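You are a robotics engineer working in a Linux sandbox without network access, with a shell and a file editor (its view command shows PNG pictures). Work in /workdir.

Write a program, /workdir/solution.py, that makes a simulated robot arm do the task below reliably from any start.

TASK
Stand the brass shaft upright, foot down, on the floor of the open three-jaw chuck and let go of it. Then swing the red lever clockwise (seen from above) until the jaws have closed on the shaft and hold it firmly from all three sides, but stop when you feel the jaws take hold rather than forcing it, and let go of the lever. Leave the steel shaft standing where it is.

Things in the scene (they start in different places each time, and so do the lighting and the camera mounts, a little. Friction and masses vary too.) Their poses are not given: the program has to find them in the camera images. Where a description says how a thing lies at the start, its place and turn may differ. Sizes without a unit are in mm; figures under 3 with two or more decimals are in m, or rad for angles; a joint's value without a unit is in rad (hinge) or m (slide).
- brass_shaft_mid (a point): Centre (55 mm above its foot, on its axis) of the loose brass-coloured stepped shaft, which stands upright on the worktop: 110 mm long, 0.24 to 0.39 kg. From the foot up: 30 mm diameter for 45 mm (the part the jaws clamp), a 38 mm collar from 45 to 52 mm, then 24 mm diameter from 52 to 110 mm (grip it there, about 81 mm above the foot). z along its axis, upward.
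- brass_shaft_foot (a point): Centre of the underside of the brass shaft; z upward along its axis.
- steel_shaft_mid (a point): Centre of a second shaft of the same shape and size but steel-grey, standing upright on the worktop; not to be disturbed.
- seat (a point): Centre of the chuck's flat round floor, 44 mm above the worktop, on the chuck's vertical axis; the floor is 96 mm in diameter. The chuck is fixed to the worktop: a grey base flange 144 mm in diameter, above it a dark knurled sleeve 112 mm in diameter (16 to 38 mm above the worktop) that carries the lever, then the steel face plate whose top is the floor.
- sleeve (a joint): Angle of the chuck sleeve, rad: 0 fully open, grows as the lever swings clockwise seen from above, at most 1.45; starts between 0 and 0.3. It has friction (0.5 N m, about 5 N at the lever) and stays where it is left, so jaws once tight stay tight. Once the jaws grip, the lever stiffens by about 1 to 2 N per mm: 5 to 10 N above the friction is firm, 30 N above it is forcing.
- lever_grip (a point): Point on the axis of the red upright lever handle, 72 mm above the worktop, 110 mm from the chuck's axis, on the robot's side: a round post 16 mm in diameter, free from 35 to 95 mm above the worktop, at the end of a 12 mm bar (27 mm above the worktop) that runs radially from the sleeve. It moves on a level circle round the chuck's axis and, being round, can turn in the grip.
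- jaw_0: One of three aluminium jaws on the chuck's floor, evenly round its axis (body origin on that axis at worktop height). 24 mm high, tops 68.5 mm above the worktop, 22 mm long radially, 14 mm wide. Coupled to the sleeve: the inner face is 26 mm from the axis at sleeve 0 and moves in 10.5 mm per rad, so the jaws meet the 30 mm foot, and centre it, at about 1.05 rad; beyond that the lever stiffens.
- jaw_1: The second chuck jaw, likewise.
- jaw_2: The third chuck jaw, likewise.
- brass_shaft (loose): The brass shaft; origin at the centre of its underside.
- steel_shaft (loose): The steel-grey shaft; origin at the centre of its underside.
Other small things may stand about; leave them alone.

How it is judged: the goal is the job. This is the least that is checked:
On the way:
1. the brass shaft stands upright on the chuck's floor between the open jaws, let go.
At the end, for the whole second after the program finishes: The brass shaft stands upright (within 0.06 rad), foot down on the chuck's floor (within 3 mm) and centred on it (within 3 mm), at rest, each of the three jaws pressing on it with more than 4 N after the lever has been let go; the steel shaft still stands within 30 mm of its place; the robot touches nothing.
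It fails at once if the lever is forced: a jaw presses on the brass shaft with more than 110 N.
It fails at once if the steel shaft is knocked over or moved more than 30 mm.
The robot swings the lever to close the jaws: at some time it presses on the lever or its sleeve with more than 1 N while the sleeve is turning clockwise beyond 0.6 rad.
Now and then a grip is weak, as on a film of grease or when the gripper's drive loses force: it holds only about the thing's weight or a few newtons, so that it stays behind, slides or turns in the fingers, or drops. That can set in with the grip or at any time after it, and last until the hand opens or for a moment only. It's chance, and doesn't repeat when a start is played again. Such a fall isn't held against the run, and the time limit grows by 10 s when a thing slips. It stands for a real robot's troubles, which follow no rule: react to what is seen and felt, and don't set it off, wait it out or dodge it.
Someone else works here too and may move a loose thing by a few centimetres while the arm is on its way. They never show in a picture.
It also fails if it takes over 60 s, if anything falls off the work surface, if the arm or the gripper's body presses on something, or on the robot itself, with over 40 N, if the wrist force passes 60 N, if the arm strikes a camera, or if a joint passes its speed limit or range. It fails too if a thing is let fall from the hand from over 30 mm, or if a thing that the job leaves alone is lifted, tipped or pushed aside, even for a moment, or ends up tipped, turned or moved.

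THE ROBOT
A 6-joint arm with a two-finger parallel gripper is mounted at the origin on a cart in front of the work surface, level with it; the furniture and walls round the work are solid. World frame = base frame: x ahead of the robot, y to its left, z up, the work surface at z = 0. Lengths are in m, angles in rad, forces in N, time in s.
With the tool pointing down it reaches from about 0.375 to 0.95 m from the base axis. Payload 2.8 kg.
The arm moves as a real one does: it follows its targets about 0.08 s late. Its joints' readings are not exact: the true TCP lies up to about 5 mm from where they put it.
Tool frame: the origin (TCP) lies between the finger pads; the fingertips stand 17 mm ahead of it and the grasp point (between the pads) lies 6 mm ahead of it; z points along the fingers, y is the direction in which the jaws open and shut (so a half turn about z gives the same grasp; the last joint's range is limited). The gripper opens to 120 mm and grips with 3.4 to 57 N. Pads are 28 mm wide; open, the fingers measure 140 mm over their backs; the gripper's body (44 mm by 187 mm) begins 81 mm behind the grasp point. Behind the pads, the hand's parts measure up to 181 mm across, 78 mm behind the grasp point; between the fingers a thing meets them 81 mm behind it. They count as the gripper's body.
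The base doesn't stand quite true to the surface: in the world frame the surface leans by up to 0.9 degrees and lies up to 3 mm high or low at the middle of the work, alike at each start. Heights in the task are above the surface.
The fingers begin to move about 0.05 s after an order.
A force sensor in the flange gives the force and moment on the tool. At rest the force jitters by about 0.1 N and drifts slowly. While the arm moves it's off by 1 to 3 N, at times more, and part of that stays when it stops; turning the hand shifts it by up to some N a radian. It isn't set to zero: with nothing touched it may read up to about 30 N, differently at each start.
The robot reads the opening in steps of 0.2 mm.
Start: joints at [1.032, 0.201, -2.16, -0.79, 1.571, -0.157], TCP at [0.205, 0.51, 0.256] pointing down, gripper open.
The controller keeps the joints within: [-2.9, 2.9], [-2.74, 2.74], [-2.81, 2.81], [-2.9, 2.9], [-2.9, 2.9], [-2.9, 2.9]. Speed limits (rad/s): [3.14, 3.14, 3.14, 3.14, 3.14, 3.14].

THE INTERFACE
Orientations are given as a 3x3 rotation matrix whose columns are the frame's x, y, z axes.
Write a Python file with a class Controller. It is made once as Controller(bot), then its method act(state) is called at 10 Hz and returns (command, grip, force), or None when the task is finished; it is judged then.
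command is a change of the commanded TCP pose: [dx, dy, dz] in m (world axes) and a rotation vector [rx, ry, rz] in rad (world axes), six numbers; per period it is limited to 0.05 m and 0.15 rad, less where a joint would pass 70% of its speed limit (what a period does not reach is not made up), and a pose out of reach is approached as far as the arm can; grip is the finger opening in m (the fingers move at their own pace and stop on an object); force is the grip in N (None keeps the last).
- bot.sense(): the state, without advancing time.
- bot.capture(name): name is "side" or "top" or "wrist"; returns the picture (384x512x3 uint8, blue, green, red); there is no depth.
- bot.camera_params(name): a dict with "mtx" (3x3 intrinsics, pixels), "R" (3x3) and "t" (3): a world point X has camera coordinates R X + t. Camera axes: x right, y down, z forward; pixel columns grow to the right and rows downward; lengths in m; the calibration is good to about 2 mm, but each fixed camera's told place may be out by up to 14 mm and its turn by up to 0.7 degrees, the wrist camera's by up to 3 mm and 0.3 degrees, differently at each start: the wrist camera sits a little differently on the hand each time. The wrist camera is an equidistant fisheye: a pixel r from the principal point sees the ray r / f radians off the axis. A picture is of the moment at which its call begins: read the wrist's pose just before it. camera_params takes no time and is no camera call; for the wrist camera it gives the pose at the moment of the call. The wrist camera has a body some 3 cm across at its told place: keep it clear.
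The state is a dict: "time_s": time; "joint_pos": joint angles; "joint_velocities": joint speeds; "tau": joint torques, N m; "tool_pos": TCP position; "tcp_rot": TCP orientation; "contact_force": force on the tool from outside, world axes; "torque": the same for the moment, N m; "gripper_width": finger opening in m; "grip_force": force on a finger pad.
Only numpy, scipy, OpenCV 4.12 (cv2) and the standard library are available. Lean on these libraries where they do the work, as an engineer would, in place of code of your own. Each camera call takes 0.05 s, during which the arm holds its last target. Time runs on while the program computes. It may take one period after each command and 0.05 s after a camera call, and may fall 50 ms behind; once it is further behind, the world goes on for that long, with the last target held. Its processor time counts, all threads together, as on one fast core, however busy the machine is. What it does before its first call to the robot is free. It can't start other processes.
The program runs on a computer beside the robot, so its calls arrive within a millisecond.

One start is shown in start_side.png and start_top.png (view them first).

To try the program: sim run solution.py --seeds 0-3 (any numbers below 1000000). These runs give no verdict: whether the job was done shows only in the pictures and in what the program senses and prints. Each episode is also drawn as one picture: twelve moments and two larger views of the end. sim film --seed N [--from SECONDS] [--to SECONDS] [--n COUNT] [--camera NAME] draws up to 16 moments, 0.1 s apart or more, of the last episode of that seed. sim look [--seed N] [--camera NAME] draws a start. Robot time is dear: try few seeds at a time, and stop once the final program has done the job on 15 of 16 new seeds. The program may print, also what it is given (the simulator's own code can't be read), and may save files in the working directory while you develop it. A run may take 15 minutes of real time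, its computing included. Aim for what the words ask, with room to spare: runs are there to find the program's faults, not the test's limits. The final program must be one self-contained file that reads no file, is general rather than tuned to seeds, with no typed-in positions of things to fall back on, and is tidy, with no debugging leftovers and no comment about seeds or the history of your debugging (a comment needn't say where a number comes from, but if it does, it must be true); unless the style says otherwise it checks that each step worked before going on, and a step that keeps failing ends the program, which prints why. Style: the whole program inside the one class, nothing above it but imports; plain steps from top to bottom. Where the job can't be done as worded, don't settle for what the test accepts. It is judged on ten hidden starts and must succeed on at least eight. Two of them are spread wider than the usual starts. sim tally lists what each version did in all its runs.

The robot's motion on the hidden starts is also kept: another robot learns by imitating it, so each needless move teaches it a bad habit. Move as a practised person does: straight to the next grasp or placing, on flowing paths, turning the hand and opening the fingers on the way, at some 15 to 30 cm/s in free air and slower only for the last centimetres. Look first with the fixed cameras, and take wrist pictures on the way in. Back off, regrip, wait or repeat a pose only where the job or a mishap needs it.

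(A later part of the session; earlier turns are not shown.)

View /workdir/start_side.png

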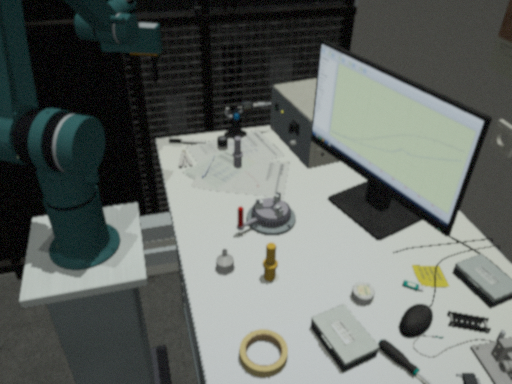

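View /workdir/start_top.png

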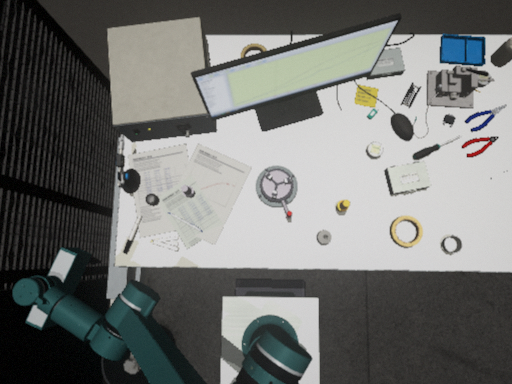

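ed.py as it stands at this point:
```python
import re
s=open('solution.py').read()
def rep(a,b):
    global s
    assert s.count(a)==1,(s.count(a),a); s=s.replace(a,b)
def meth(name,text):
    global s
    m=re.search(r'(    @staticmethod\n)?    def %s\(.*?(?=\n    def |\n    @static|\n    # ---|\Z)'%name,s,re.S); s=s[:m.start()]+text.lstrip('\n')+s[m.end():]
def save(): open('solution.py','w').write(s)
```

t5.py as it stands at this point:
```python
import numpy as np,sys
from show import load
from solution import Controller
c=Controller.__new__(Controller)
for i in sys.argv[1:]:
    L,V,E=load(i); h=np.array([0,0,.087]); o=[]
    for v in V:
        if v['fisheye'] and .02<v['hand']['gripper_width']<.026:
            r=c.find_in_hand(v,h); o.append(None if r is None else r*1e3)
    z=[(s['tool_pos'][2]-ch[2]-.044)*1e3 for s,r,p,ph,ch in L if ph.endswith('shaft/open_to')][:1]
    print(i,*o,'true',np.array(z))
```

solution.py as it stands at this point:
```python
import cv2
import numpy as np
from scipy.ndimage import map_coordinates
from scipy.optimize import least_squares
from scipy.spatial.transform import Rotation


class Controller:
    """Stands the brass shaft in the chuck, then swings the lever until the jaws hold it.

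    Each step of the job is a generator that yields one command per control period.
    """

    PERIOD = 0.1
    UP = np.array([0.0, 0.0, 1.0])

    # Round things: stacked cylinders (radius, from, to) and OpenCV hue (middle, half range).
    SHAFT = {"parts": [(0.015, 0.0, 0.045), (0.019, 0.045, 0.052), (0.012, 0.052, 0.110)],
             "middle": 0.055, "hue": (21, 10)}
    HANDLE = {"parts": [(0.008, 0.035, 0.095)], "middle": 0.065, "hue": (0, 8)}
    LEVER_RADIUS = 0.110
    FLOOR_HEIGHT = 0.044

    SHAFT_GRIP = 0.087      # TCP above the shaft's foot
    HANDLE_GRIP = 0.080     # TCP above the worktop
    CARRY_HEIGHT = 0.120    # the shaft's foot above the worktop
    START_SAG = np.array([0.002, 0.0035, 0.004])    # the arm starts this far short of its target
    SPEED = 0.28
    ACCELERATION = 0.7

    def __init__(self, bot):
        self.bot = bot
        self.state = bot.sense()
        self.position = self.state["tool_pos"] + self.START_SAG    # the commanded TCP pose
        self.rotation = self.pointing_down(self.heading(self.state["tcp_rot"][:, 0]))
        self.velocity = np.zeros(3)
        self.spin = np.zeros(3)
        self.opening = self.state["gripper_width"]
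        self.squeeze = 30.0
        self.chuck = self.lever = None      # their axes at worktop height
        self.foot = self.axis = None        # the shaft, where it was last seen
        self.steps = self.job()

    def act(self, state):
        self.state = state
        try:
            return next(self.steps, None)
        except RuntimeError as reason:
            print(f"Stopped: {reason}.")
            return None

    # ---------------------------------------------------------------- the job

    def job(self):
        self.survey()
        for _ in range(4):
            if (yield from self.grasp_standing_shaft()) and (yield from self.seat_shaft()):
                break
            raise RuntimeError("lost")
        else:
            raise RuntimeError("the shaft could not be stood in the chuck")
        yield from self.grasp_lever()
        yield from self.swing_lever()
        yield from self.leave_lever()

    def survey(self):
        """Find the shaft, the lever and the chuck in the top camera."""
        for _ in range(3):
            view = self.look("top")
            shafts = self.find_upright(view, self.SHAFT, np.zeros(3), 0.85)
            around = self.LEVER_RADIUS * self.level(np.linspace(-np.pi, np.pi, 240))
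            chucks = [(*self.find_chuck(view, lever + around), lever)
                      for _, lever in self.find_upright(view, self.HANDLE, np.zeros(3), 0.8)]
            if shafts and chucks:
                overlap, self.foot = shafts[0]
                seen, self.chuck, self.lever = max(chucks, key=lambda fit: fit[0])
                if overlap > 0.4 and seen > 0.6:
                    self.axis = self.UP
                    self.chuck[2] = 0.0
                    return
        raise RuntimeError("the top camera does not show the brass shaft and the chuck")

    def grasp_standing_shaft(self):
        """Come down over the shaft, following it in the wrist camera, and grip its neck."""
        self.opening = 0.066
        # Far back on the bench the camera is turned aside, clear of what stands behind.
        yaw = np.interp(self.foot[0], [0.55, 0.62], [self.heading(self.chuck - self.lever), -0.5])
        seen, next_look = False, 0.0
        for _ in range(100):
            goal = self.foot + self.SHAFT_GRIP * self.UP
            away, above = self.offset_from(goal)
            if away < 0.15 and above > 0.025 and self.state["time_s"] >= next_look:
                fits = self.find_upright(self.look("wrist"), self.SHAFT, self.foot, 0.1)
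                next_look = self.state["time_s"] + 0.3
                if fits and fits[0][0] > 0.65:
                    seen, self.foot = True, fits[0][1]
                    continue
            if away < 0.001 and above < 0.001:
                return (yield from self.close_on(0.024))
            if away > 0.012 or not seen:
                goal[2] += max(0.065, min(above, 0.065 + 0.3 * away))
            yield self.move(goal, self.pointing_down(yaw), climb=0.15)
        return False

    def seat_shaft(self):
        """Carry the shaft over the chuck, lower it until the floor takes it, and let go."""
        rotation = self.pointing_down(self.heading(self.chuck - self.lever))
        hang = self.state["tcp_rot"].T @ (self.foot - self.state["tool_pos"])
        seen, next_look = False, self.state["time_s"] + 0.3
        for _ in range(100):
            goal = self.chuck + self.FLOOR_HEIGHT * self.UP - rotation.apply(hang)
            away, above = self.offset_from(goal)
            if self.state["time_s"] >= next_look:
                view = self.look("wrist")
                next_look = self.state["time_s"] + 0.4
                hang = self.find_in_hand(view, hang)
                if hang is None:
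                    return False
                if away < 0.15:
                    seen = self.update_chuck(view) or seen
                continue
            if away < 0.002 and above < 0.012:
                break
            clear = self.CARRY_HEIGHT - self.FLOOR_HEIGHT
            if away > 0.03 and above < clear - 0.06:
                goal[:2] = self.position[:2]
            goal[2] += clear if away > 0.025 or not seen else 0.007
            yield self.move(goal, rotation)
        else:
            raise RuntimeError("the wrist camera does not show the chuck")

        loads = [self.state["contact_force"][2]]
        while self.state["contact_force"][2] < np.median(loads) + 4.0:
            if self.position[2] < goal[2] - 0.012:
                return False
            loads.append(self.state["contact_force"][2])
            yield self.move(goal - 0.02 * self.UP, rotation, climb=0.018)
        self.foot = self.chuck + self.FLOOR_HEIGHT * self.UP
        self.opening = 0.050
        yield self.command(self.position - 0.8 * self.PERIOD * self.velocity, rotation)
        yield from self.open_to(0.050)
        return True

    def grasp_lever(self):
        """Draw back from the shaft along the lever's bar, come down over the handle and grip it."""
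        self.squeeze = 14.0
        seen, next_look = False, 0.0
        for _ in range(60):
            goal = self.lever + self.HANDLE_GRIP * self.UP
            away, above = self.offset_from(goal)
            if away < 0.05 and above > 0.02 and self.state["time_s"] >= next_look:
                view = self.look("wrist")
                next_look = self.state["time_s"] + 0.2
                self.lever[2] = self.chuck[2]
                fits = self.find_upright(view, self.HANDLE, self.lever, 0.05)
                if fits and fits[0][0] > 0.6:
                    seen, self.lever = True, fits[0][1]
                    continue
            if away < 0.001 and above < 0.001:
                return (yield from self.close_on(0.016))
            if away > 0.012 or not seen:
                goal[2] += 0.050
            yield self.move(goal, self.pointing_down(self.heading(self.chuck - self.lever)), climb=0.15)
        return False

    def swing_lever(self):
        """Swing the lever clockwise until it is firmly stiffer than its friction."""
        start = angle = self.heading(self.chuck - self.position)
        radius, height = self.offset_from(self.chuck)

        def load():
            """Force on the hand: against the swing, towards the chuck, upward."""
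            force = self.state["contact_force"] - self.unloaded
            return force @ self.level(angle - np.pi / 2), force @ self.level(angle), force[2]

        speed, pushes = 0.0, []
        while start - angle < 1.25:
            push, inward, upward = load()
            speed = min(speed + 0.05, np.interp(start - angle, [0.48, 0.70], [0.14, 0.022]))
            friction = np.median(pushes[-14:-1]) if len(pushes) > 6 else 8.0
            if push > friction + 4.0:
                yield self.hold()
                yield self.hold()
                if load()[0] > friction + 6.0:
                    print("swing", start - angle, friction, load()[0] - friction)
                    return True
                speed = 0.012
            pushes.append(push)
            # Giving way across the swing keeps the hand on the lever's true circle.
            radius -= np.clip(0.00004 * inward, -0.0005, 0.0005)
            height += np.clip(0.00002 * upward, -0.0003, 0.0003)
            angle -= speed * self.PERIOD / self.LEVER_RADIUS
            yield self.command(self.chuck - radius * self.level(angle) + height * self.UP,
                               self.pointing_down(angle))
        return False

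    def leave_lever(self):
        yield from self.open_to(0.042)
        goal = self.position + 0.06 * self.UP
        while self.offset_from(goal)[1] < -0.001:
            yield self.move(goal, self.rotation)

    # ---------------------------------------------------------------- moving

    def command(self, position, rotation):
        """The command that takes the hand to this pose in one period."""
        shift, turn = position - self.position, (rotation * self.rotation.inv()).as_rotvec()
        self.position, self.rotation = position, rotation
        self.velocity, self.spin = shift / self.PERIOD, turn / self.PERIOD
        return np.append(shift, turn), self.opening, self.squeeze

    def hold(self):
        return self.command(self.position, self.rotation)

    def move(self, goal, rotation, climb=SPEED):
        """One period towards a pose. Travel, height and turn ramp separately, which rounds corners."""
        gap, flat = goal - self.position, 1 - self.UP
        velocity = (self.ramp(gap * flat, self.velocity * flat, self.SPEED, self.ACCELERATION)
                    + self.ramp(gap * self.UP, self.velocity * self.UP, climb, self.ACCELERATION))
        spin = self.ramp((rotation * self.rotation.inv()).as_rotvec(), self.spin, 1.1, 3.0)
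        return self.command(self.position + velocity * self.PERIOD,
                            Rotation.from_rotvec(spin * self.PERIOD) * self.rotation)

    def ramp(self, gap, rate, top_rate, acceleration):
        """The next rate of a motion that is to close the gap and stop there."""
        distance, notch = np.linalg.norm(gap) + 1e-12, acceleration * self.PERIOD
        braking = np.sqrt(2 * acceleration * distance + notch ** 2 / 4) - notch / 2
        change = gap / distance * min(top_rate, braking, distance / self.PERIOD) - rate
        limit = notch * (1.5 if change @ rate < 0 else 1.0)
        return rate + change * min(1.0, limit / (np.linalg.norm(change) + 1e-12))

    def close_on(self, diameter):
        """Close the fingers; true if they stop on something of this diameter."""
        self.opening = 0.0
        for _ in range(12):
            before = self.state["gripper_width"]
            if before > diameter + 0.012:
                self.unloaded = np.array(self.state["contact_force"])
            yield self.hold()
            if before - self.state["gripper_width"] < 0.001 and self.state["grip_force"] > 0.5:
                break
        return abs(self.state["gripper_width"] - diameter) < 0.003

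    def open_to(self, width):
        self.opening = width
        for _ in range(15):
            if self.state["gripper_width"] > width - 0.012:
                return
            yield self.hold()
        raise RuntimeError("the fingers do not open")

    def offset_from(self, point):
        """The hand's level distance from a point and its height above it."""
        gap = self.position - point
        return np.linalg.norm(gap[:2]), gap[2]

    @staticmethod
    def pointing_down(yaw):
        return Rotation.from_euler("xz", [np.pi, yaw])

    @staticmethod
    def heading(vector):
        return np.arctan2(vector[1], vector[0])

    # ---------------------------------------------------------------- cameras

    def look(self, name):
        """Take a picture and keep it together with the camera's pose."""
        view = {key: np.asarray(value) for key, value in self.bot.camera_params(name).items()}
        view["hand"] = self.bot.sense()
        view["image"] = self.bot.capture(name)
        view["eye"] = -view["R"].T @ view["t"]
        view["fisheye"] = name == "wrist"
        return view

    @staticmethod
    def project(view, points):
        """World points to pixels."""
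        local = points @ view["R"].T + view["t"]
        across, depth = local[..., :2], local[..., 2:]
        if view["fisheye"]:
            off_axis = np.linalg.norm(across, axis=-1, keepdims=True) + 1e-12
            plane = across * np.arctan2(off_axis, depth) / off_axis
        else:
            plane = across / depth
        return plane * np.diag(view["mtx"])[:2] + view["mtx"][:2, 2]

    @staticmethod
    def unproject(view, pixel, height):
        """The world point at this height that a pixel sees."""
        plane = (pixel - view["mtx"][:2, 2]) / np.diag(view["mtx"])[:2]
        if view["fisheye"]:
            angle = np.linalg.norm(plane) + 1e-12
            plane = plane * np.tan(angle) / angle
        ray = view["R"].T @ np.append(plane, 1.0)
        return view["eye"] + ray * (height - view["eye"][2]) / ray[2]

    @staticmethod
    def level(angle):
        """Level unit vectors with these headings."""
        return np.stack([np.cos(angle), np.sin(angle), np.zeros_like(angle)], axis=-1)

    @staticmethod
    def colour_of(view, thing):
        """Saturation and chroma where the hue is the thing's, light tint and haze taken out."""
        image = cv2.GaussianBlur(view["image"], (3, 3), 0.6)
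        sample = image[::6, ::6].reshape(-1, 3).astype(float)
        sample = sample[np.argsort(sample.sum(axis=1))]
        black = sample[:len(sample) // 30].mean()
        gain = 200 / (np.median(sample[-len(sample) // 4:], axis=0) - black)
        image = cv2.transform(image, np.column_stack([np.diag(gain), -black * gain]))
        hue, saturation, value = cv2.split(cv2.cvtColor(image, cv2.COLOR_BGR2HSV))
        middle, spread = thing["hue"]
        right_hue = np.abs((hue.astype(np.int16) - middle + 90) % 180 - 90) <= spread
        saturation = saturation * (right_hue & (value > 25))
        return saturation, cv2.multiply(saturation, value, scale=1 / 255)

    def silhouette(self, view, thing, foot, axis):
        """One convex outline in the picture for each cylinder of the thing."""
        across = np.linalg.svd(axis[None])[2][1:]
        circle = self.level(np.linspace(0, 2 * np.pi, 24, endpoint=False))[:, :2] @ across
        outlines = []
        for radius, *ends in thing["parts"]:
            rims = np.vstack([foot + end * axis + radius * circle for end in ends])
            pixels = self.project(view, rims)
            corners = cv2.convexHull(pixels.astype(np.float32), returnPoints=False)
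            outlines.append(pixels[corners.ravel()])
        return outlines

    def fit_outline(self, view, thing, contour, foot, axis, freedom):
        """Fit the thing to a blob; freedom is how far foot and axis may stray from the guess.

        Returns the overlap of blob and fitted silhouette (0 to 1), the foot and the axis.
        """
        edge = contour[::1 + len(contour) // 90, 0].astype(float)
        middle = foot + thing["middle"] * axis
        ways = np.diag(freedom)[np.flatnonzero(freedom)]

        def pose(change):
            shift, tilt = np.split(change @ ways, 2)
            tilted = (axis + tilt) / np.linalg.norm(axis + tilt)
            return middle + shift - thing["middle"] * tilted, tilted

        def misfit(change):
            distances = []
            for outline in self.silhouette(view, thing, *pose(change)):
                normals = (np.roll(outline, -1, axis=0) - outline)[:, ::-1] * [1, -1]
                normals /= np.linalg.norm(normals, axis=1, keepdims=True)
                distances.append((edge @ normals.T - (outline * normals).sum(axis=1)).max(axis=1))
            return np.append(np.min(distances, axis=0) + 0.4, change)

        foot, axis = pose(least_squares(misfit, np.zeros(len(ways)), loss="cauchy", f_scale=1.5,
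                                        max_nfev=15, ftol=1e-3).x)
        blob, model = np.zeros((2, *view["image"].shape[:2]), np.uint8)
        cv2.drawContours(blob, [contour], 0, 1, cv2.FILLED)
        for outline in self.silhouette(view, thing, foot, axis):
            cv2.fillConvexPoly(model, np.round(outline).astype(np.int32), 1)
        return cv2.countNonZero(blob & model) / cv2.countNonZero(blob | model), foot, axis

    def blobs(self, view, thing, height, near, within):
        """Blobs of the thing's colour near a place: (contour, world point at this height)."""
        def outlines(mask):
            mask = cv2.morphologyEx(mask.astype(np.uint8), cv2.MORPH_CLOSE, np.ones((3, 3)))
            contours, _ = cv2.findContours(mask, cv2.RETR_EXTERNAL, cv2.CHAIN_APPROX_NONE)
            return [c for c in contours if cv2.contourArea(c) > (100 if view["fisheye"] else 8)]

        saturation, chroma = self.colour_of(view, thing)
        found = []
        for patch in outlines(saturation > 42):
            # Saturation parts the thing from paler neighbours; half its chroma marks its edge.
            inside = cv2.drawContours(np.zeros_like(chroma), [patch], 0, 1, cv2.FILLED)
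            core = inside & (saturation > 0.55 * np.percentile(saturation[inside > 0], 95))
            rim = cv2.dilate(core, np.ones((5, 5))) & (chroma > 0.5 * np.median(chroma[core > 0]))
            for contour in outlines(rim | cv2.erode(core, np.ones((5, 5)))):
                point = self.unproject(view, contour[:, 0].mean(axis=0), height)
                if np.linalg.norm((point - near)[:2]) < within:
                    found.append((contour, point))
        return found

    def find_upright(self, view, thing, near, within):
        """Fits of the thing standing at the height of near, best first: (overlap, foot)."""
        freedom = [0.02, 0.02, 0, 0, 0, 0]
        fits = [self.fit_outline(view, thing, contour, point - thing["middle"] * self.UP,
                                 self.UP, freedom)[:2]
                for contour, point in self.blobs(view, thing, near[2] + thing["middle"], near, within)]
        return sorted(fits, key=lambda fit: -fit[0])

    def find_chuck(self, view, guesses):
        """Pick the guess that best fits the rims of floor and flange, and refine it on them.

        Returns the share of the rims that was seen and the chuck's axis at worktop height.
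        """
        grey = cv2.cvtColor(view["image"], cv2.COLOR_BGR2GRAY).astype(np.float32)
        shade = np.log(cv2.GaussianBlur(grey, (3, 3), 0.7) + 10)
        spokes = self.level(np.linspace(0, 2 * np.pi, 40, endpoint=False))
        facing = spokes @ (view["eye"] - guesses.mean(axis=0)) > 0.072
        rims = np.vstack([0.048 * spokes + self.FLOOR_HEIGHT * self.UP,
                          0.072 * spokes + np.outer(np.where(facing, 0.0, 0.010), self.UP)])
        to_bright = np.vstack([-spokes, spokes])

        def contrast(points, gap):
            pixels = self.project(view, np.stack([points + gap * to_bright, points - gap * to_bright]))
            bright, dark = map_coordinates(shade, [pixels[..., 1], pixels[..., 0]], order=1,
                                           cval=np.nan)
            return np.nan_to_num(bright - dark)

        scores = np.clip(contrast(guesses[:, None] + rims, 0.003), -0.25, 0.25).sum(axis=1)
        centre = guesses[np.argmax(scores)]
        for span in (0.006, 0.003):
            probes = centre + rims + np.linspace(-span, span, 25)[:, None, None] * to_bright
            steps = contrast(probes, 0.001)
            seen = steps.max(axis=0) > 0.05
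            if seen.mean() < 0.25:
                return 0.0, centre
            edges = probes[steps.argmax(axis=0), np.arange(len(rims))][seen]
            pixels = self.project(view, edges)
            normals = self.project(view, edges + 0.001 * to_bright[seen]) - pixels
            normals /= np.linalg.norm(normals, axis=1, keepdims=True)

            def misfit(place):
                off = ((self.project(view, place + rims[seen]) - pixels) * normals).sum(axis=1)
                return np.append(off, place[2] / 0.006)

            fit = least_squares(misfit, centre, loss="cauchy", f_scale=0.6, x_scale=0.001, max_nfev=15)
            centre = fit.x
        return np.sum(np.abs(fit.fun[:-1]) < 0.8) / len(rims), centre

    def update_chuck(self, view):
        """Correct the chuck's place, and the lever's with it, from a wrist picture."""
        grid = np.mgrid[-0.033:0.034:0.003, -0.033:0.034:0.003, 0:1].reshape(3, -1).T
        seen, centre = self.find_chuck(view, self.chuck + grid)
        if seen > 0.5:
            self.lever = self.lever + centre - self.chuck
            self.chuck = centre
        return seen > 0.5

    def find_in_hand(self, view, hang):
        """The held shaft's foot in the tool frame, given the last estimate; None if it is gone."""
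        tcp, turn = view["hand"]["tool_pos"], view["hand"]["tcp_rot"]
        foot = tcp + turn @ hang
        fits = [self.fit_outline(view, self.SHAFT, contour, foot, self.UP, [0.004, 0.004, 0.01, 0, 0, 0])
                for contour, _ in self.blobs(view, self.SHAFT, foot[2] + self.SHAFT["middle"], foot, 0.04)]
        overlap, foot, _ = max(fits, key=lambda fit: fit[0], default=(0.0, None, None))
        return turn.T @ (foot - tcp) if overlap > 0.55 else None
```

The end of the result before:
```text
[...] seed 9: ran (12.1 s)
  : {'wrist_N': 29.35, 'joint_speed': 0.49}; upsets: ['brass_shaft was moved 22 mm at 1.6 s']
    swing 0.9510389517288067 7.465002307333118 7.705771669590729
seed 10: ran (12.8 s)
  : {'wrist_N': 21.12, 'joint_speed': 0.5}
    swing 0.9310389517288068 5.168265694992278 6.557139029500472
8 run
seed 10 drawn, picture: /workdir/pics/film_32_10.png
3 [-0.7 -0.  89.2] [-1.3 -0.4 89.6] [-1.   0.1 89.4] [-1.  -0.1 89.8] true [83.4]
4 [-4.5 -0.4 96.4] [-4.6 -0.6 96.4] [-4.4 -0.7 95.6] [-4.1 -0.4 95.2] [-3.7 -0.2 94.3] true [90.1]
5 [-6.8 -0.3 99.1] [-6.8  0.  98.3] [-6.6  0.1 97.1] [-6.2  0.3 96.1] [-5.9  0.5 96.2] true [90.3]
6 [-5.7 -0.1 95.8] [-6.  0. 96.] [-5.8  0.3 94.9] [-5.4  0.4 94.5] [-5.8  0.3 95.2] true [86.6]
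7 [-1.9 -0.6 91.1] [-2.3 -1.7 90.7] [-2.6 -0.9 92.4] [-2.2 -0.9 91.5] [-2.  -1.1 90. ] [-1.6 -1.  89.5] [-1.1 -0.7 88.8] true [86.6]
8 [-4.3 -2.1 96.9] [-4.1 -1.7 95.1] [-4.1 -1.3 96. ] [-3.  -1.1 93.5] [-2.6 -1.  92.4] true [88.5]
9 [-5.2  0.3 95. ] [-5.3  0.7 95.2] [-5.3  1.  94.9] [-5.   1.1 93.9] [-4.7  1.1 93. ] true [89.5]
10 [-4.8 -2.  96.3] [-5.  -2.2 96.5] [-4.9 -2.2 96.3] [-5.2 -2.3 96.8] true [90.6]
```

```bash
cd /workdir; python3 - <<'E'
import ed
from ed import *
s=ed.s
a=s.index('    def job(self)'); b=s.index('    # ---------------------------------------------------------------- moving')
ed.s=s[:a]+'''    def job(self):
        self.survey()

        for _ in range(5):
            if (yield from self.load_chuck()):
                break
            yield from self.search_shaft()
        else:
            raise RuntimeError("the shaft could not be stood in the chuck")

        for _ in range(3):
            tight = (yield from self.grasp_lever()) and (yield from self.swing_lever())
            yield from self.let_go_upward(0.042, 0.055)
            if tight:
                break
        else:
            raise RuntimeError("the jaws were not felt to take hold")

        if not (self.update_shaft(self.look("wrist"), 0.05) and self.shaft_in_chuck(0.006)):
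            raise RuntimeError("the lever is tight, but the shaft is not seen centred in the chuck")
        print("Done: the shaft is clamped in the chuck.")

    def survey(self):
        """Find the shaft, the lever and the chuck in the top camera."""
        around = self.LEVER_RADIUS * self.level(np.linspace(-np.pi, np.pi, 240))
        for _ in range(3):
            view = self.look("top")
            shafts = self.find_upright(view, self.SHAFT, np.zeros(3), 0.85)
            chucks = [(*self.find_chuck(view, lever + around), lever)
                      for _, lever in self.find_upright(view, self.HANDLE, np.zeros(3), 0.8)]
            if shafts and chucks:
                overlap, self.foot = shafts[0]
                seen, self.chuck, self.lever = max(chucks, key=lambda fit: fit[0])
                if overlap > 0.45 and seen > 0.6:
                    self.chuck[2] = 0.0
                    return
        raise RuntimeError("the top camera does not show the brass shaft and the chuck")

    def load_chuck(self):
        """One try at getting the shaft into the chuck; true once it is seen standing there."""
        if not self.shaft_in_chuck(0.012):
            if not (yield from self.grasp_shaft()):
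                return False
            if self.axis[2] < 0.9:
                yield from self.stand_shaft_up()
                return False
            if not ((yield from self.carry_shaft()) and (yield from self.set_shaft_down())):
                return False
        # The open fingers slide off the shaft towards the lever, which brings it into full view.
        goal = self.lever + (self.HANDLE_GRIP + 0.05) * self.UP
        while self.offset_from(goal)[0] > 0.05:
            yield self.move(goal, self.facing_chuck())
        view = self.look("wrist")
        self.update_chuck(view)
        return self.update_shaft(view, 0.05) and self.shaft_in_chuck(0.014)

    def grasp_shaft(self):
        """Come down over the shaft, following it in the wrist camera, and grip its neck."""
        seen, next_look = False, 0.0
        for _ in range(70):
            if self.axis[2] > 0.9:
                goal = self.foot + self.SHAFT_GRIP * self.UP
                # Far back on the bench the camera is turned aside, clear of what stands behind.
                yaw = np.interp(goal[0], [0.55, 0.62], [self.heading(self.chuck - self.lever), -0.5])
                self.opening, self.squeeze = 0.066, 30.0
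            else:
                goal = self.foot + 0.088 * self.axis + 0.007 * self.UP
                yaw = self.heading(self.axis * np.sign(self.axis @ self.rotation.apply([1, 0, 0])))
                self.opening, self.squeeze = 0.054, 6.0
            away, above = self.offset_from(goal)
            if away < 0.13 and above > 0.025 and self.state["time_s"] >= next_look:
                next_look = self.state["time_s"] + 0.3
                seen = self.update_shaft(self.look("wrist"), 0.1) or seen
                continue
            if away < 0.001 and above < 0.001:
                return (yield from self.close_on(0.024))
            if self.bumped():
                return False
            rotation = self.pointing_down(yaw)
            if away > 0.012 or not seen or (rotation * self.rotation.inv()).magnitude() > 0.25:
                hover = self.HOVER_HEIGHT
                goal[2] = np.clip(self.position[2], hover, hover + 0.3 * away)
            yield self.move(goal, rotation, climb=0.16)
        return False

    def carry_shaft(self):
        """Lift the shaft over everything on the bench and bring it down between the jaws."""
        hang = self.state["tcp_rot"].T @ (self.foot - self.state["tool_pos"])
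        clear = self.CARRY_HEIGHT - self.FLOOR_HEIGHT
        seen, next_look = False, self.state["time_s"] + 0.3
        for _ in range(70):
            if self.state["gripper_width"] < 0.020:
                return False
            rotation = self.facing_chuck()
            goal = self.chuck + self.FLOOR_HEIGHT * self.UP - rotation.apply(hang)
            away, above = self.offset_from(goal)
            if self.state["time_s"] >= next_look:
                view = self.look("wrist")
                next_look = self.state["time_s"] + 0.4
                hang = self.find_in_hand(view, hang)
                if away < 0.17:
                    seen = self.update_chuck(view) or seen
                continue
            if away < 0.002 and above < 0.008 and seen:
                return True
            if away > 0.03 and above < clear - 0.06:
                goal[:2] = self.position[:2]
            goal[2] += clear if away > 0.025 or not seen else 0.004
            yield self.move(goal, rotation, climb=0.22)
        raise RuntimeError("the wrist camera does not show the chuck")

    def set_shaft_down(self):
        """Lower the shaft until the chuck's floor takes its weight, then open the fingers."""
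        # A shaft that slides in the fingers lands unfelt; at this depth it is down either way.
        lowest = self.position - 0.024 * self.UP
        loads = [self.state["contact_force"][2]]
        while self.offset_from(lowest)[1] > 0.001:
            if self.state["gripper_width"] < 0.020:
                return False
            if loads[-1] > np.median(loads) + (4.0 if len(loads) > 3 else 8.0):
                break
            yield self.move(lowest, self.rotation, climb=0.02)
            loads.append(self.state["contact_force"][2])
        self.foot = self.chuck + self.FLOOR_HEIGHT * self.UP
        yield from self.open_to(0.050)
        return True

    def search_shaft(self):
        """The shaft is not where it should be: get the hand clear and find it again."""
        yield from self.let_go_upward(0.066, max(0.0, self.HOVER_HEIGHT - self.position[2]))
        self.foot = self.position * (1 - self.UP)
        for _ in range(12):
            before = self.foot
            found = any(self.update_shaft(self.look(name), 0.5) for name in ("wrist", "top", "side"))
            if found and np.linalg.norm(self.foot - before) < 0.003:
                return
            yield self.hold()
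        raise RuntimeError("the shaft is not seen at rest anywhere")

    def stand_shaft_up(self):
        """Raise a fallen shaft about the rim of its foot, letting it turn in a light grip."""
        heading = self.heading(self.axis)
        hinge = self.level(heading - np.pi / 2)
        rim = self.foot - 0.015 * np.cross(hinge, self.axis)
        reach = self.position - 0.006 * self.UP - rim
        for share in (1 - np.cos(np.linspace(0, np.pi, 18)[1:])) / 2:
            turn = Rotation.from_rotvec(share * np.arccos(self.axis[2]) * hinge)
            # The arc sinks a little, which keeps the foot pressed on the worktop.
            grip = rim + turn.apply(reach) - 0.005 * share * self.UP
            yield self.command(grip + 0.006 * self.UP, self.rotation)
        yield self.hold()

    def grasp_lever(self):
        """Come down over the lever's handle and grip it across its swing."""
        self.opening, self.squeeze = 0.050, 14.0
        seen = False
        for _ in range(40):
            goal = self.lever + self.HANDLE_GRIP * self.UP
            away, above = self.offset_from(goal)
            if away < 0.03 and not seen:
                fits = self.find_upright(self.look("wrist"), self.HANDLE, self.lever, 0.08)
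                if fits and fits[0][0] > 0.55:
                    seen, self.lever = True, fits[0][1]
                    continue
            if away < 0.001 and above < 0.001:
                return (yield from self.close_on(0.016))
            if self.bumped():
                return False
            if away > 0.012 or not seen:
                goal[2] += 0.05
            yield self.move(goal, self.facing_chuck(), climb=0.16)
        return False

    def swing_lever(self):
        """Swing the lever clockwise; true once it pushes back firmly above its friction."""
        angle = self.heading(self.chuck - self.position)
        radius, height = self.offset_from(self.chuck)
        if self.open_angle is None:
            self.open_angle = angle

        def load():
            """Force on the hand: against the swing, towards the chuck, upward."""
            force = self.state["contact_force"] - self.unloaded
            return force @ self.level(angle - np.pi / 2), force @ self.level(angle), force[2]

        speed, pushes = 0.0, []
        while self.open_angle - angle < 1.3 and abs(self.state["gripper_width"] - 0.016) < 0.006:
            push, inward, upward = load()
            # The jaws cannot meet the shaft within the first 0.75 rad.
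            speed = min(speed + 0.05, np.interp(self.open_angle - angle, [0.48, 0.7], [0.14, 0.022]))
            friction = np.median(pushes[-14:-1]) if len(pushes) > 6 else 6.0
            if push > friction + (4.0 if speed < 0.03 else 9.0):
                yield self.hold()
                yield self.hold()
                if load()[0] > friction + 6.0:
                    print(f"The jaws hold: {load()[0] - friction:.1f} N above the lever's friction.")
                    return True
                speed = 0.012
            pushes.append(push)
            # Giving way across the swing keeps the hand on the lever's true circle.
            radius -= np.clip(0.00004 * inward, -0.0005, 0.0005)
            height += np.clip(0.00002 * upward, -0.0003, 0.0003)
            angle -= speed * self.PERIOD / self.LEVER_RADIUS
            self.lever = self.chuck - radius * self.level(angle)
            yield self.command(self.lever + height * self.UP, self.pointing_down(angle))
        return False

'''+s[b:]
rep('''        self.foot = self.axis = None        # the shaft, where it was last seen
''','''        self.foot, self.axis = None, self.UP    # the shaft, as last seen
        self.open_angle = None      # the lever's heading before its swing
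        self.unloaded = None        # the force reading just before a grip
        self.last_force = self.state["contact_force"]
''')
rep("        self.state = state\n",'        self.last_force, self.state = self.state["contact_force"], state\n')
rep("    CARRY_HEIGHT","    HOVER_HEIGHT = 0.152    # TCP above the worktop, the fingertips clear of a standing shaft\n    CARRY_HEIGHT")
rep('''    def offset_from''','''    def let_go_upward(self, width, rise):
        """Open the fingers, then lift the hand off."""
        yield from self.open_to(width)
        goal = self.position + rise * self.UP
        while np.linalg.norm(goal - self.position) > 0.001:
            yield self.move(goal, self.rotation)

    def bumped(self):
        """True if the hand has just come down on something."""
        return self.state["contact_force"][2] - self.last_force[2] > 12.0

    def facing_chuck(self):
        """The hand's orientation with its camera ahead along the lever's bar."""
        return self.pointing_down(self.heading(self.chuck - self.lever))

    def offset_from''')
meth('open_to','''
    def open_to(self, width):
        """Open the fingers while the hand comes to a stop."""
        self.opening = width
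        for _ in range(15):
            if self.state["gripper_width"] > width - 0.012:
                return
            yield self.move(self.position, self.rotation)
        raise RuntimeError("the fingers do not open")
''')
meth('find_in_hand','''
    def find_in_hand(self, view, hang):
        """The held shaft's foot in the tool frame, given the last estimate of it."""
        tcp, turn = view["hand"]["tool_pos"], view["hand"]["tcp_rot"]
        guess = tcp + turn @ hang
        for contour, _ in self.blobs(view, self.SHAFT, guess[2] + self.SHAFT["middle"], guess, 0.04):
            overlap, foot, _ = self.fit_outline(view, self.SHAFT, contour, guess, -turn[:, 2],
                                                [0.004, 0.004, 0.01, 0, 0, 0])
            if overlap > 0.7:
                return turn.T @ (foot - tcp)
        return hang

    def find_shaft(self, view, contour):
        """The best reading of a blob as the shaft, standing or fallen: (overlap, foot, axis)."""
        pixel, fits = contour[:, 0].mean(axis=0), []
        middle = self.SHAFT["middle"]
        for floor, nearest, farthest in ((self.chuck[2] + self.FLOOR_HEIGHT, 0, 0.05), (0, 0.07, 1)):
            foot = self.unproject(view, pixel, floor + middle) - middle * self.UP
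            if nearest <= np.linalg.norm((foot - self.chuck)[:2]) < farthest:
                fits.append(self.fit_outline(view, self.SHAFT, contour, foot, self.UP, self.SLIDING))
        if not any(fit[0] > 0.85 for fit in fits):
            centre = self.unproject(view, pixel, 0.019)
            along = cv2.fitLine(contour, cv2.DIST_L2, 0, 0.01, 0.01)[:2, 0]
            axis = self.level(self.heading(self.unproject(view, pixel + along, 0.019) - centre))
            fits += [self.fit_outline(view, self.SHAFT, contour, centre - middle * way, way,
                                      [0.02, 0.02, 0, 0.3, 0.3, 0]) for way in (axis, -axis)]
        return max(fits, key=lambda fit: fit[0])

    def update_shaft(self, view, within):
        """Look for the shaft near its last place; true if it was found."""
        middle = self.foot + self.SHAFT["middle"] * self.axis
        fits = [self.find_shaft(view, contour)
                for contour, _ in self.blobs(view, self.SHAFT, middle[2], middle, within)]
        fits = [fit for fit in fits if fit[0] > (0.72 if view["fisheye"] else 0.62)]
        if fits:
            _, self.foot, self.axis = max(fits, key=lambda fit: fit[0])
        return bool(fits)

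    def shaft_in_chuck(self, tolerance):
        """True if the shaft was last seen standing this near the chuck's axis."""
        return self.axis[2] > 0.9 and np.linalg.norm((self.foot - self.chuck)[:2]) < tolerance
''')
rep("        freedom = [0.02, 0.02, 0, 0, 0, 0]\n","")
rep("self.UP, freedom)[:2]","self.UP, self.SLIDING)[:2]")
rep("    LEVER_RADIUS =","    SLIDING = [0.02, 0.02, 0, 0, 0, 0]    # the freedom of a standing thing in fit_outline\n    LEVER_RADIUS =")
rep("np.split(change @ ways, 2)","np.split(change[:-1] @ ways, 2)")
rep("            return np.append(np.min(distances, axis=0) + 0.4, change)","            # The last unknown is how far blur has shrunk the blob all round, in pixels.\n            return np.append(np.min(distances, axis=0) + change[-1], change)")
rep("np.zeros(len(ways))","np.zeros(len(ways) + 1)")
save()
E
python3 t5.py 0 1 2 3 4 5 6 7 8 9 10; cp solution.py keep.py; sed -i 's/f_scale=1.5/f_scale=0.7/' solution.py; python3 t5.py 0 1 2 3 4 5 6 7 8 9 10; sed -i 's/(21, 10)/(20, 13)/' solution.py; python3 t5.py 1 5; cp keep.py solution.py
```

```text
0 [ 1.   1.9 80.3] [ 2.2  2.3 78.7] [ 1.4  2.1 80.2] [ 1.5  2.1 80.2] [ 2.1  2.2 79.4] true [85.9]
1 [ 5.  -0.9 80.8] [ 1.1 -2.3 88. ] [-4.9 -4.3 98.7] [ -6.6  -4.8 102.3] [-4.2 -4.  98.8] [ 1.5 -2.1 89.3] true [88.8]
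2 [ 1.9  1.8 81.4] [ 1.4  1.6 82.1] [ 2.3  1.9 80.5] [ 2.3  1.9 80.5] [ 1.8  1.7 81.6] [ 2.1  1.8 81. ] true [87.7]
3 [ 5.3  1.7 77.4] [ 3.9  1.2 79.7] [ 5.5  1.7 77.2] [ 4.5  1.4 79.3] true [83.4]
4 [ 1.6  1.1 84.4] [ 0.4  0.7 86.8] [ 1.2  0.9 85.5] [ 2.5  1.5 83. ] [ 1.4  1.2 85.2] true [90.1]
5 [-1.7  1.2 88.6] [-2.6  1.1 89.6] [-0.7  1.6 86.1] [-1.3  1.4 87.1] [-0.5  1.7 85.9] true [90.3]
6 [-0.8  1.4 85.7] [-1.4  1.2 86.5] [-0.5  1.6 84.7] [-0.   1.6 84.2] [-0.4  1.5 85. ] true [86.6]
7 [ 4.2  0.7 79.3] [ 3.9  0.6 79.4] [ 4.5  0.7 78.5] [ 3.6  0.5 80. ] [ 3.5  0.5 80. ] [ 4.2  0.7 79.2] [ 6.5  1.4 75.2] true [86.6]
8 [ 1.  -0.5 85.9] [ 1.8 -0.2 84.4] [ 1.7 -0.1 83.7] [ 2.8  0.3 82.2] [ 4.   0.6 80.2] true [88.5]
9 [ 3.2  2.8 78.7] [ 1.4  2.4 81.9] [ 2.7  2.8 79.4] [ 2.9  2.9 79.5] [ 2.4  2.7 80.2] true [89.5]
10 [ 0.4 -0.8 85.8] [-0.2 -1.1 86.9] [-0.2 -1.  86.8] [ 0.2 -0.9 85.8] true [90.6]
0 [-0.2  1.6 82.5] [ 0.7  1.9 81.4] [-0.5  1.6 83.7] [-1.1  1.5 84.7] [ 0.   1.7 83.2] true [85.9]
1 [ 2.1 -1.7 86.5] [ 0.5 -2.5 89.1] [ 3.3 -1.6 85.2] [ 1.7 -2.  88.1] [ -5.8  -4.6 101.5] [ 1.6 -2.  89.1] true [88.8]
2 [-0.   1.5 84.9] [-0.5  1.3 85.6] [ 0.   1.5 84.5] [-0.2  1.4 85. ] [-0.5  1.2 85.7] [-0.2  1.4 85. ] true [87.7]
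3 [ 1.6  0.8 84.1] [ 1.7  0.6 83.8] [ 2.5  0.9 82.6] [ 3.   1.  82.1] true [83.4]
4 [-0.3  0.6 87.8] [-1.3  0.3 90.1] [-0.6  0.5 88.9] [ 0.2  0.9 87.1] [-0.   0.8 87.9] true [90.1]
5 [-3.5  0.8 92. ] [-4.   0.9 92.3] [-2.5  1.2 89.2] [-2.9  1.2 89.9] [-1.7  1.5 88.1] true [90.3]
6 [-2.2  1.1 88.2] [-2.9  1.  89.2] [-2.1  1.3 87.7] [-1.9  1.3 87.5] [-1.7  1.3 87.4] true [86.6]
7 [ 2.7  0.4 82.1] [ 1.9  0.  83.1] [ 1.6  0.  83.8] [ 2.7  0.3 81.5] [ 1.4  0.1 83.9] [ 2.1  0.2 82.9] [ 3.5  0.6 80.7] true [86.6]
8 [-0.4 -0.8 88.4] [-0.1 -0.6 87.9] [ 0.3 -0.2 86.3] [ 0.  -0.3 87.3] [ 0.2 -0.3 87.1] true [88.5]
9 [ 3.3  2.9 78.4] [ 0.1  2.2 84.3] [ 0.6  2.5 83.1] [ 1.6  2.7 81.7] [ 1.1  2.5 82.6] true [89.5]
10 [-1.8 -1.3 89.8] [-2.  -1.4 90.2] [-2.2 -1.4 90.5] [-1.6 -1.3 89.1] true [90.6]
1 [ 2.1 -1.7 86.5] [ 0.5 -2.5 89.1] [ 3.3 -1.6 85.2] [ 1.7 -2.  88.1] [-4.2 -4.  98.7] [ 1.6 -2.  89.1] true [88.8]
5 [-3.5  0.8 92. ] [-4.   0.9 92.3] [-2.5  1.2 89.2] [-2.9  1.2 89.9] [-1.7  1.5 88.1] true [90.3]
```

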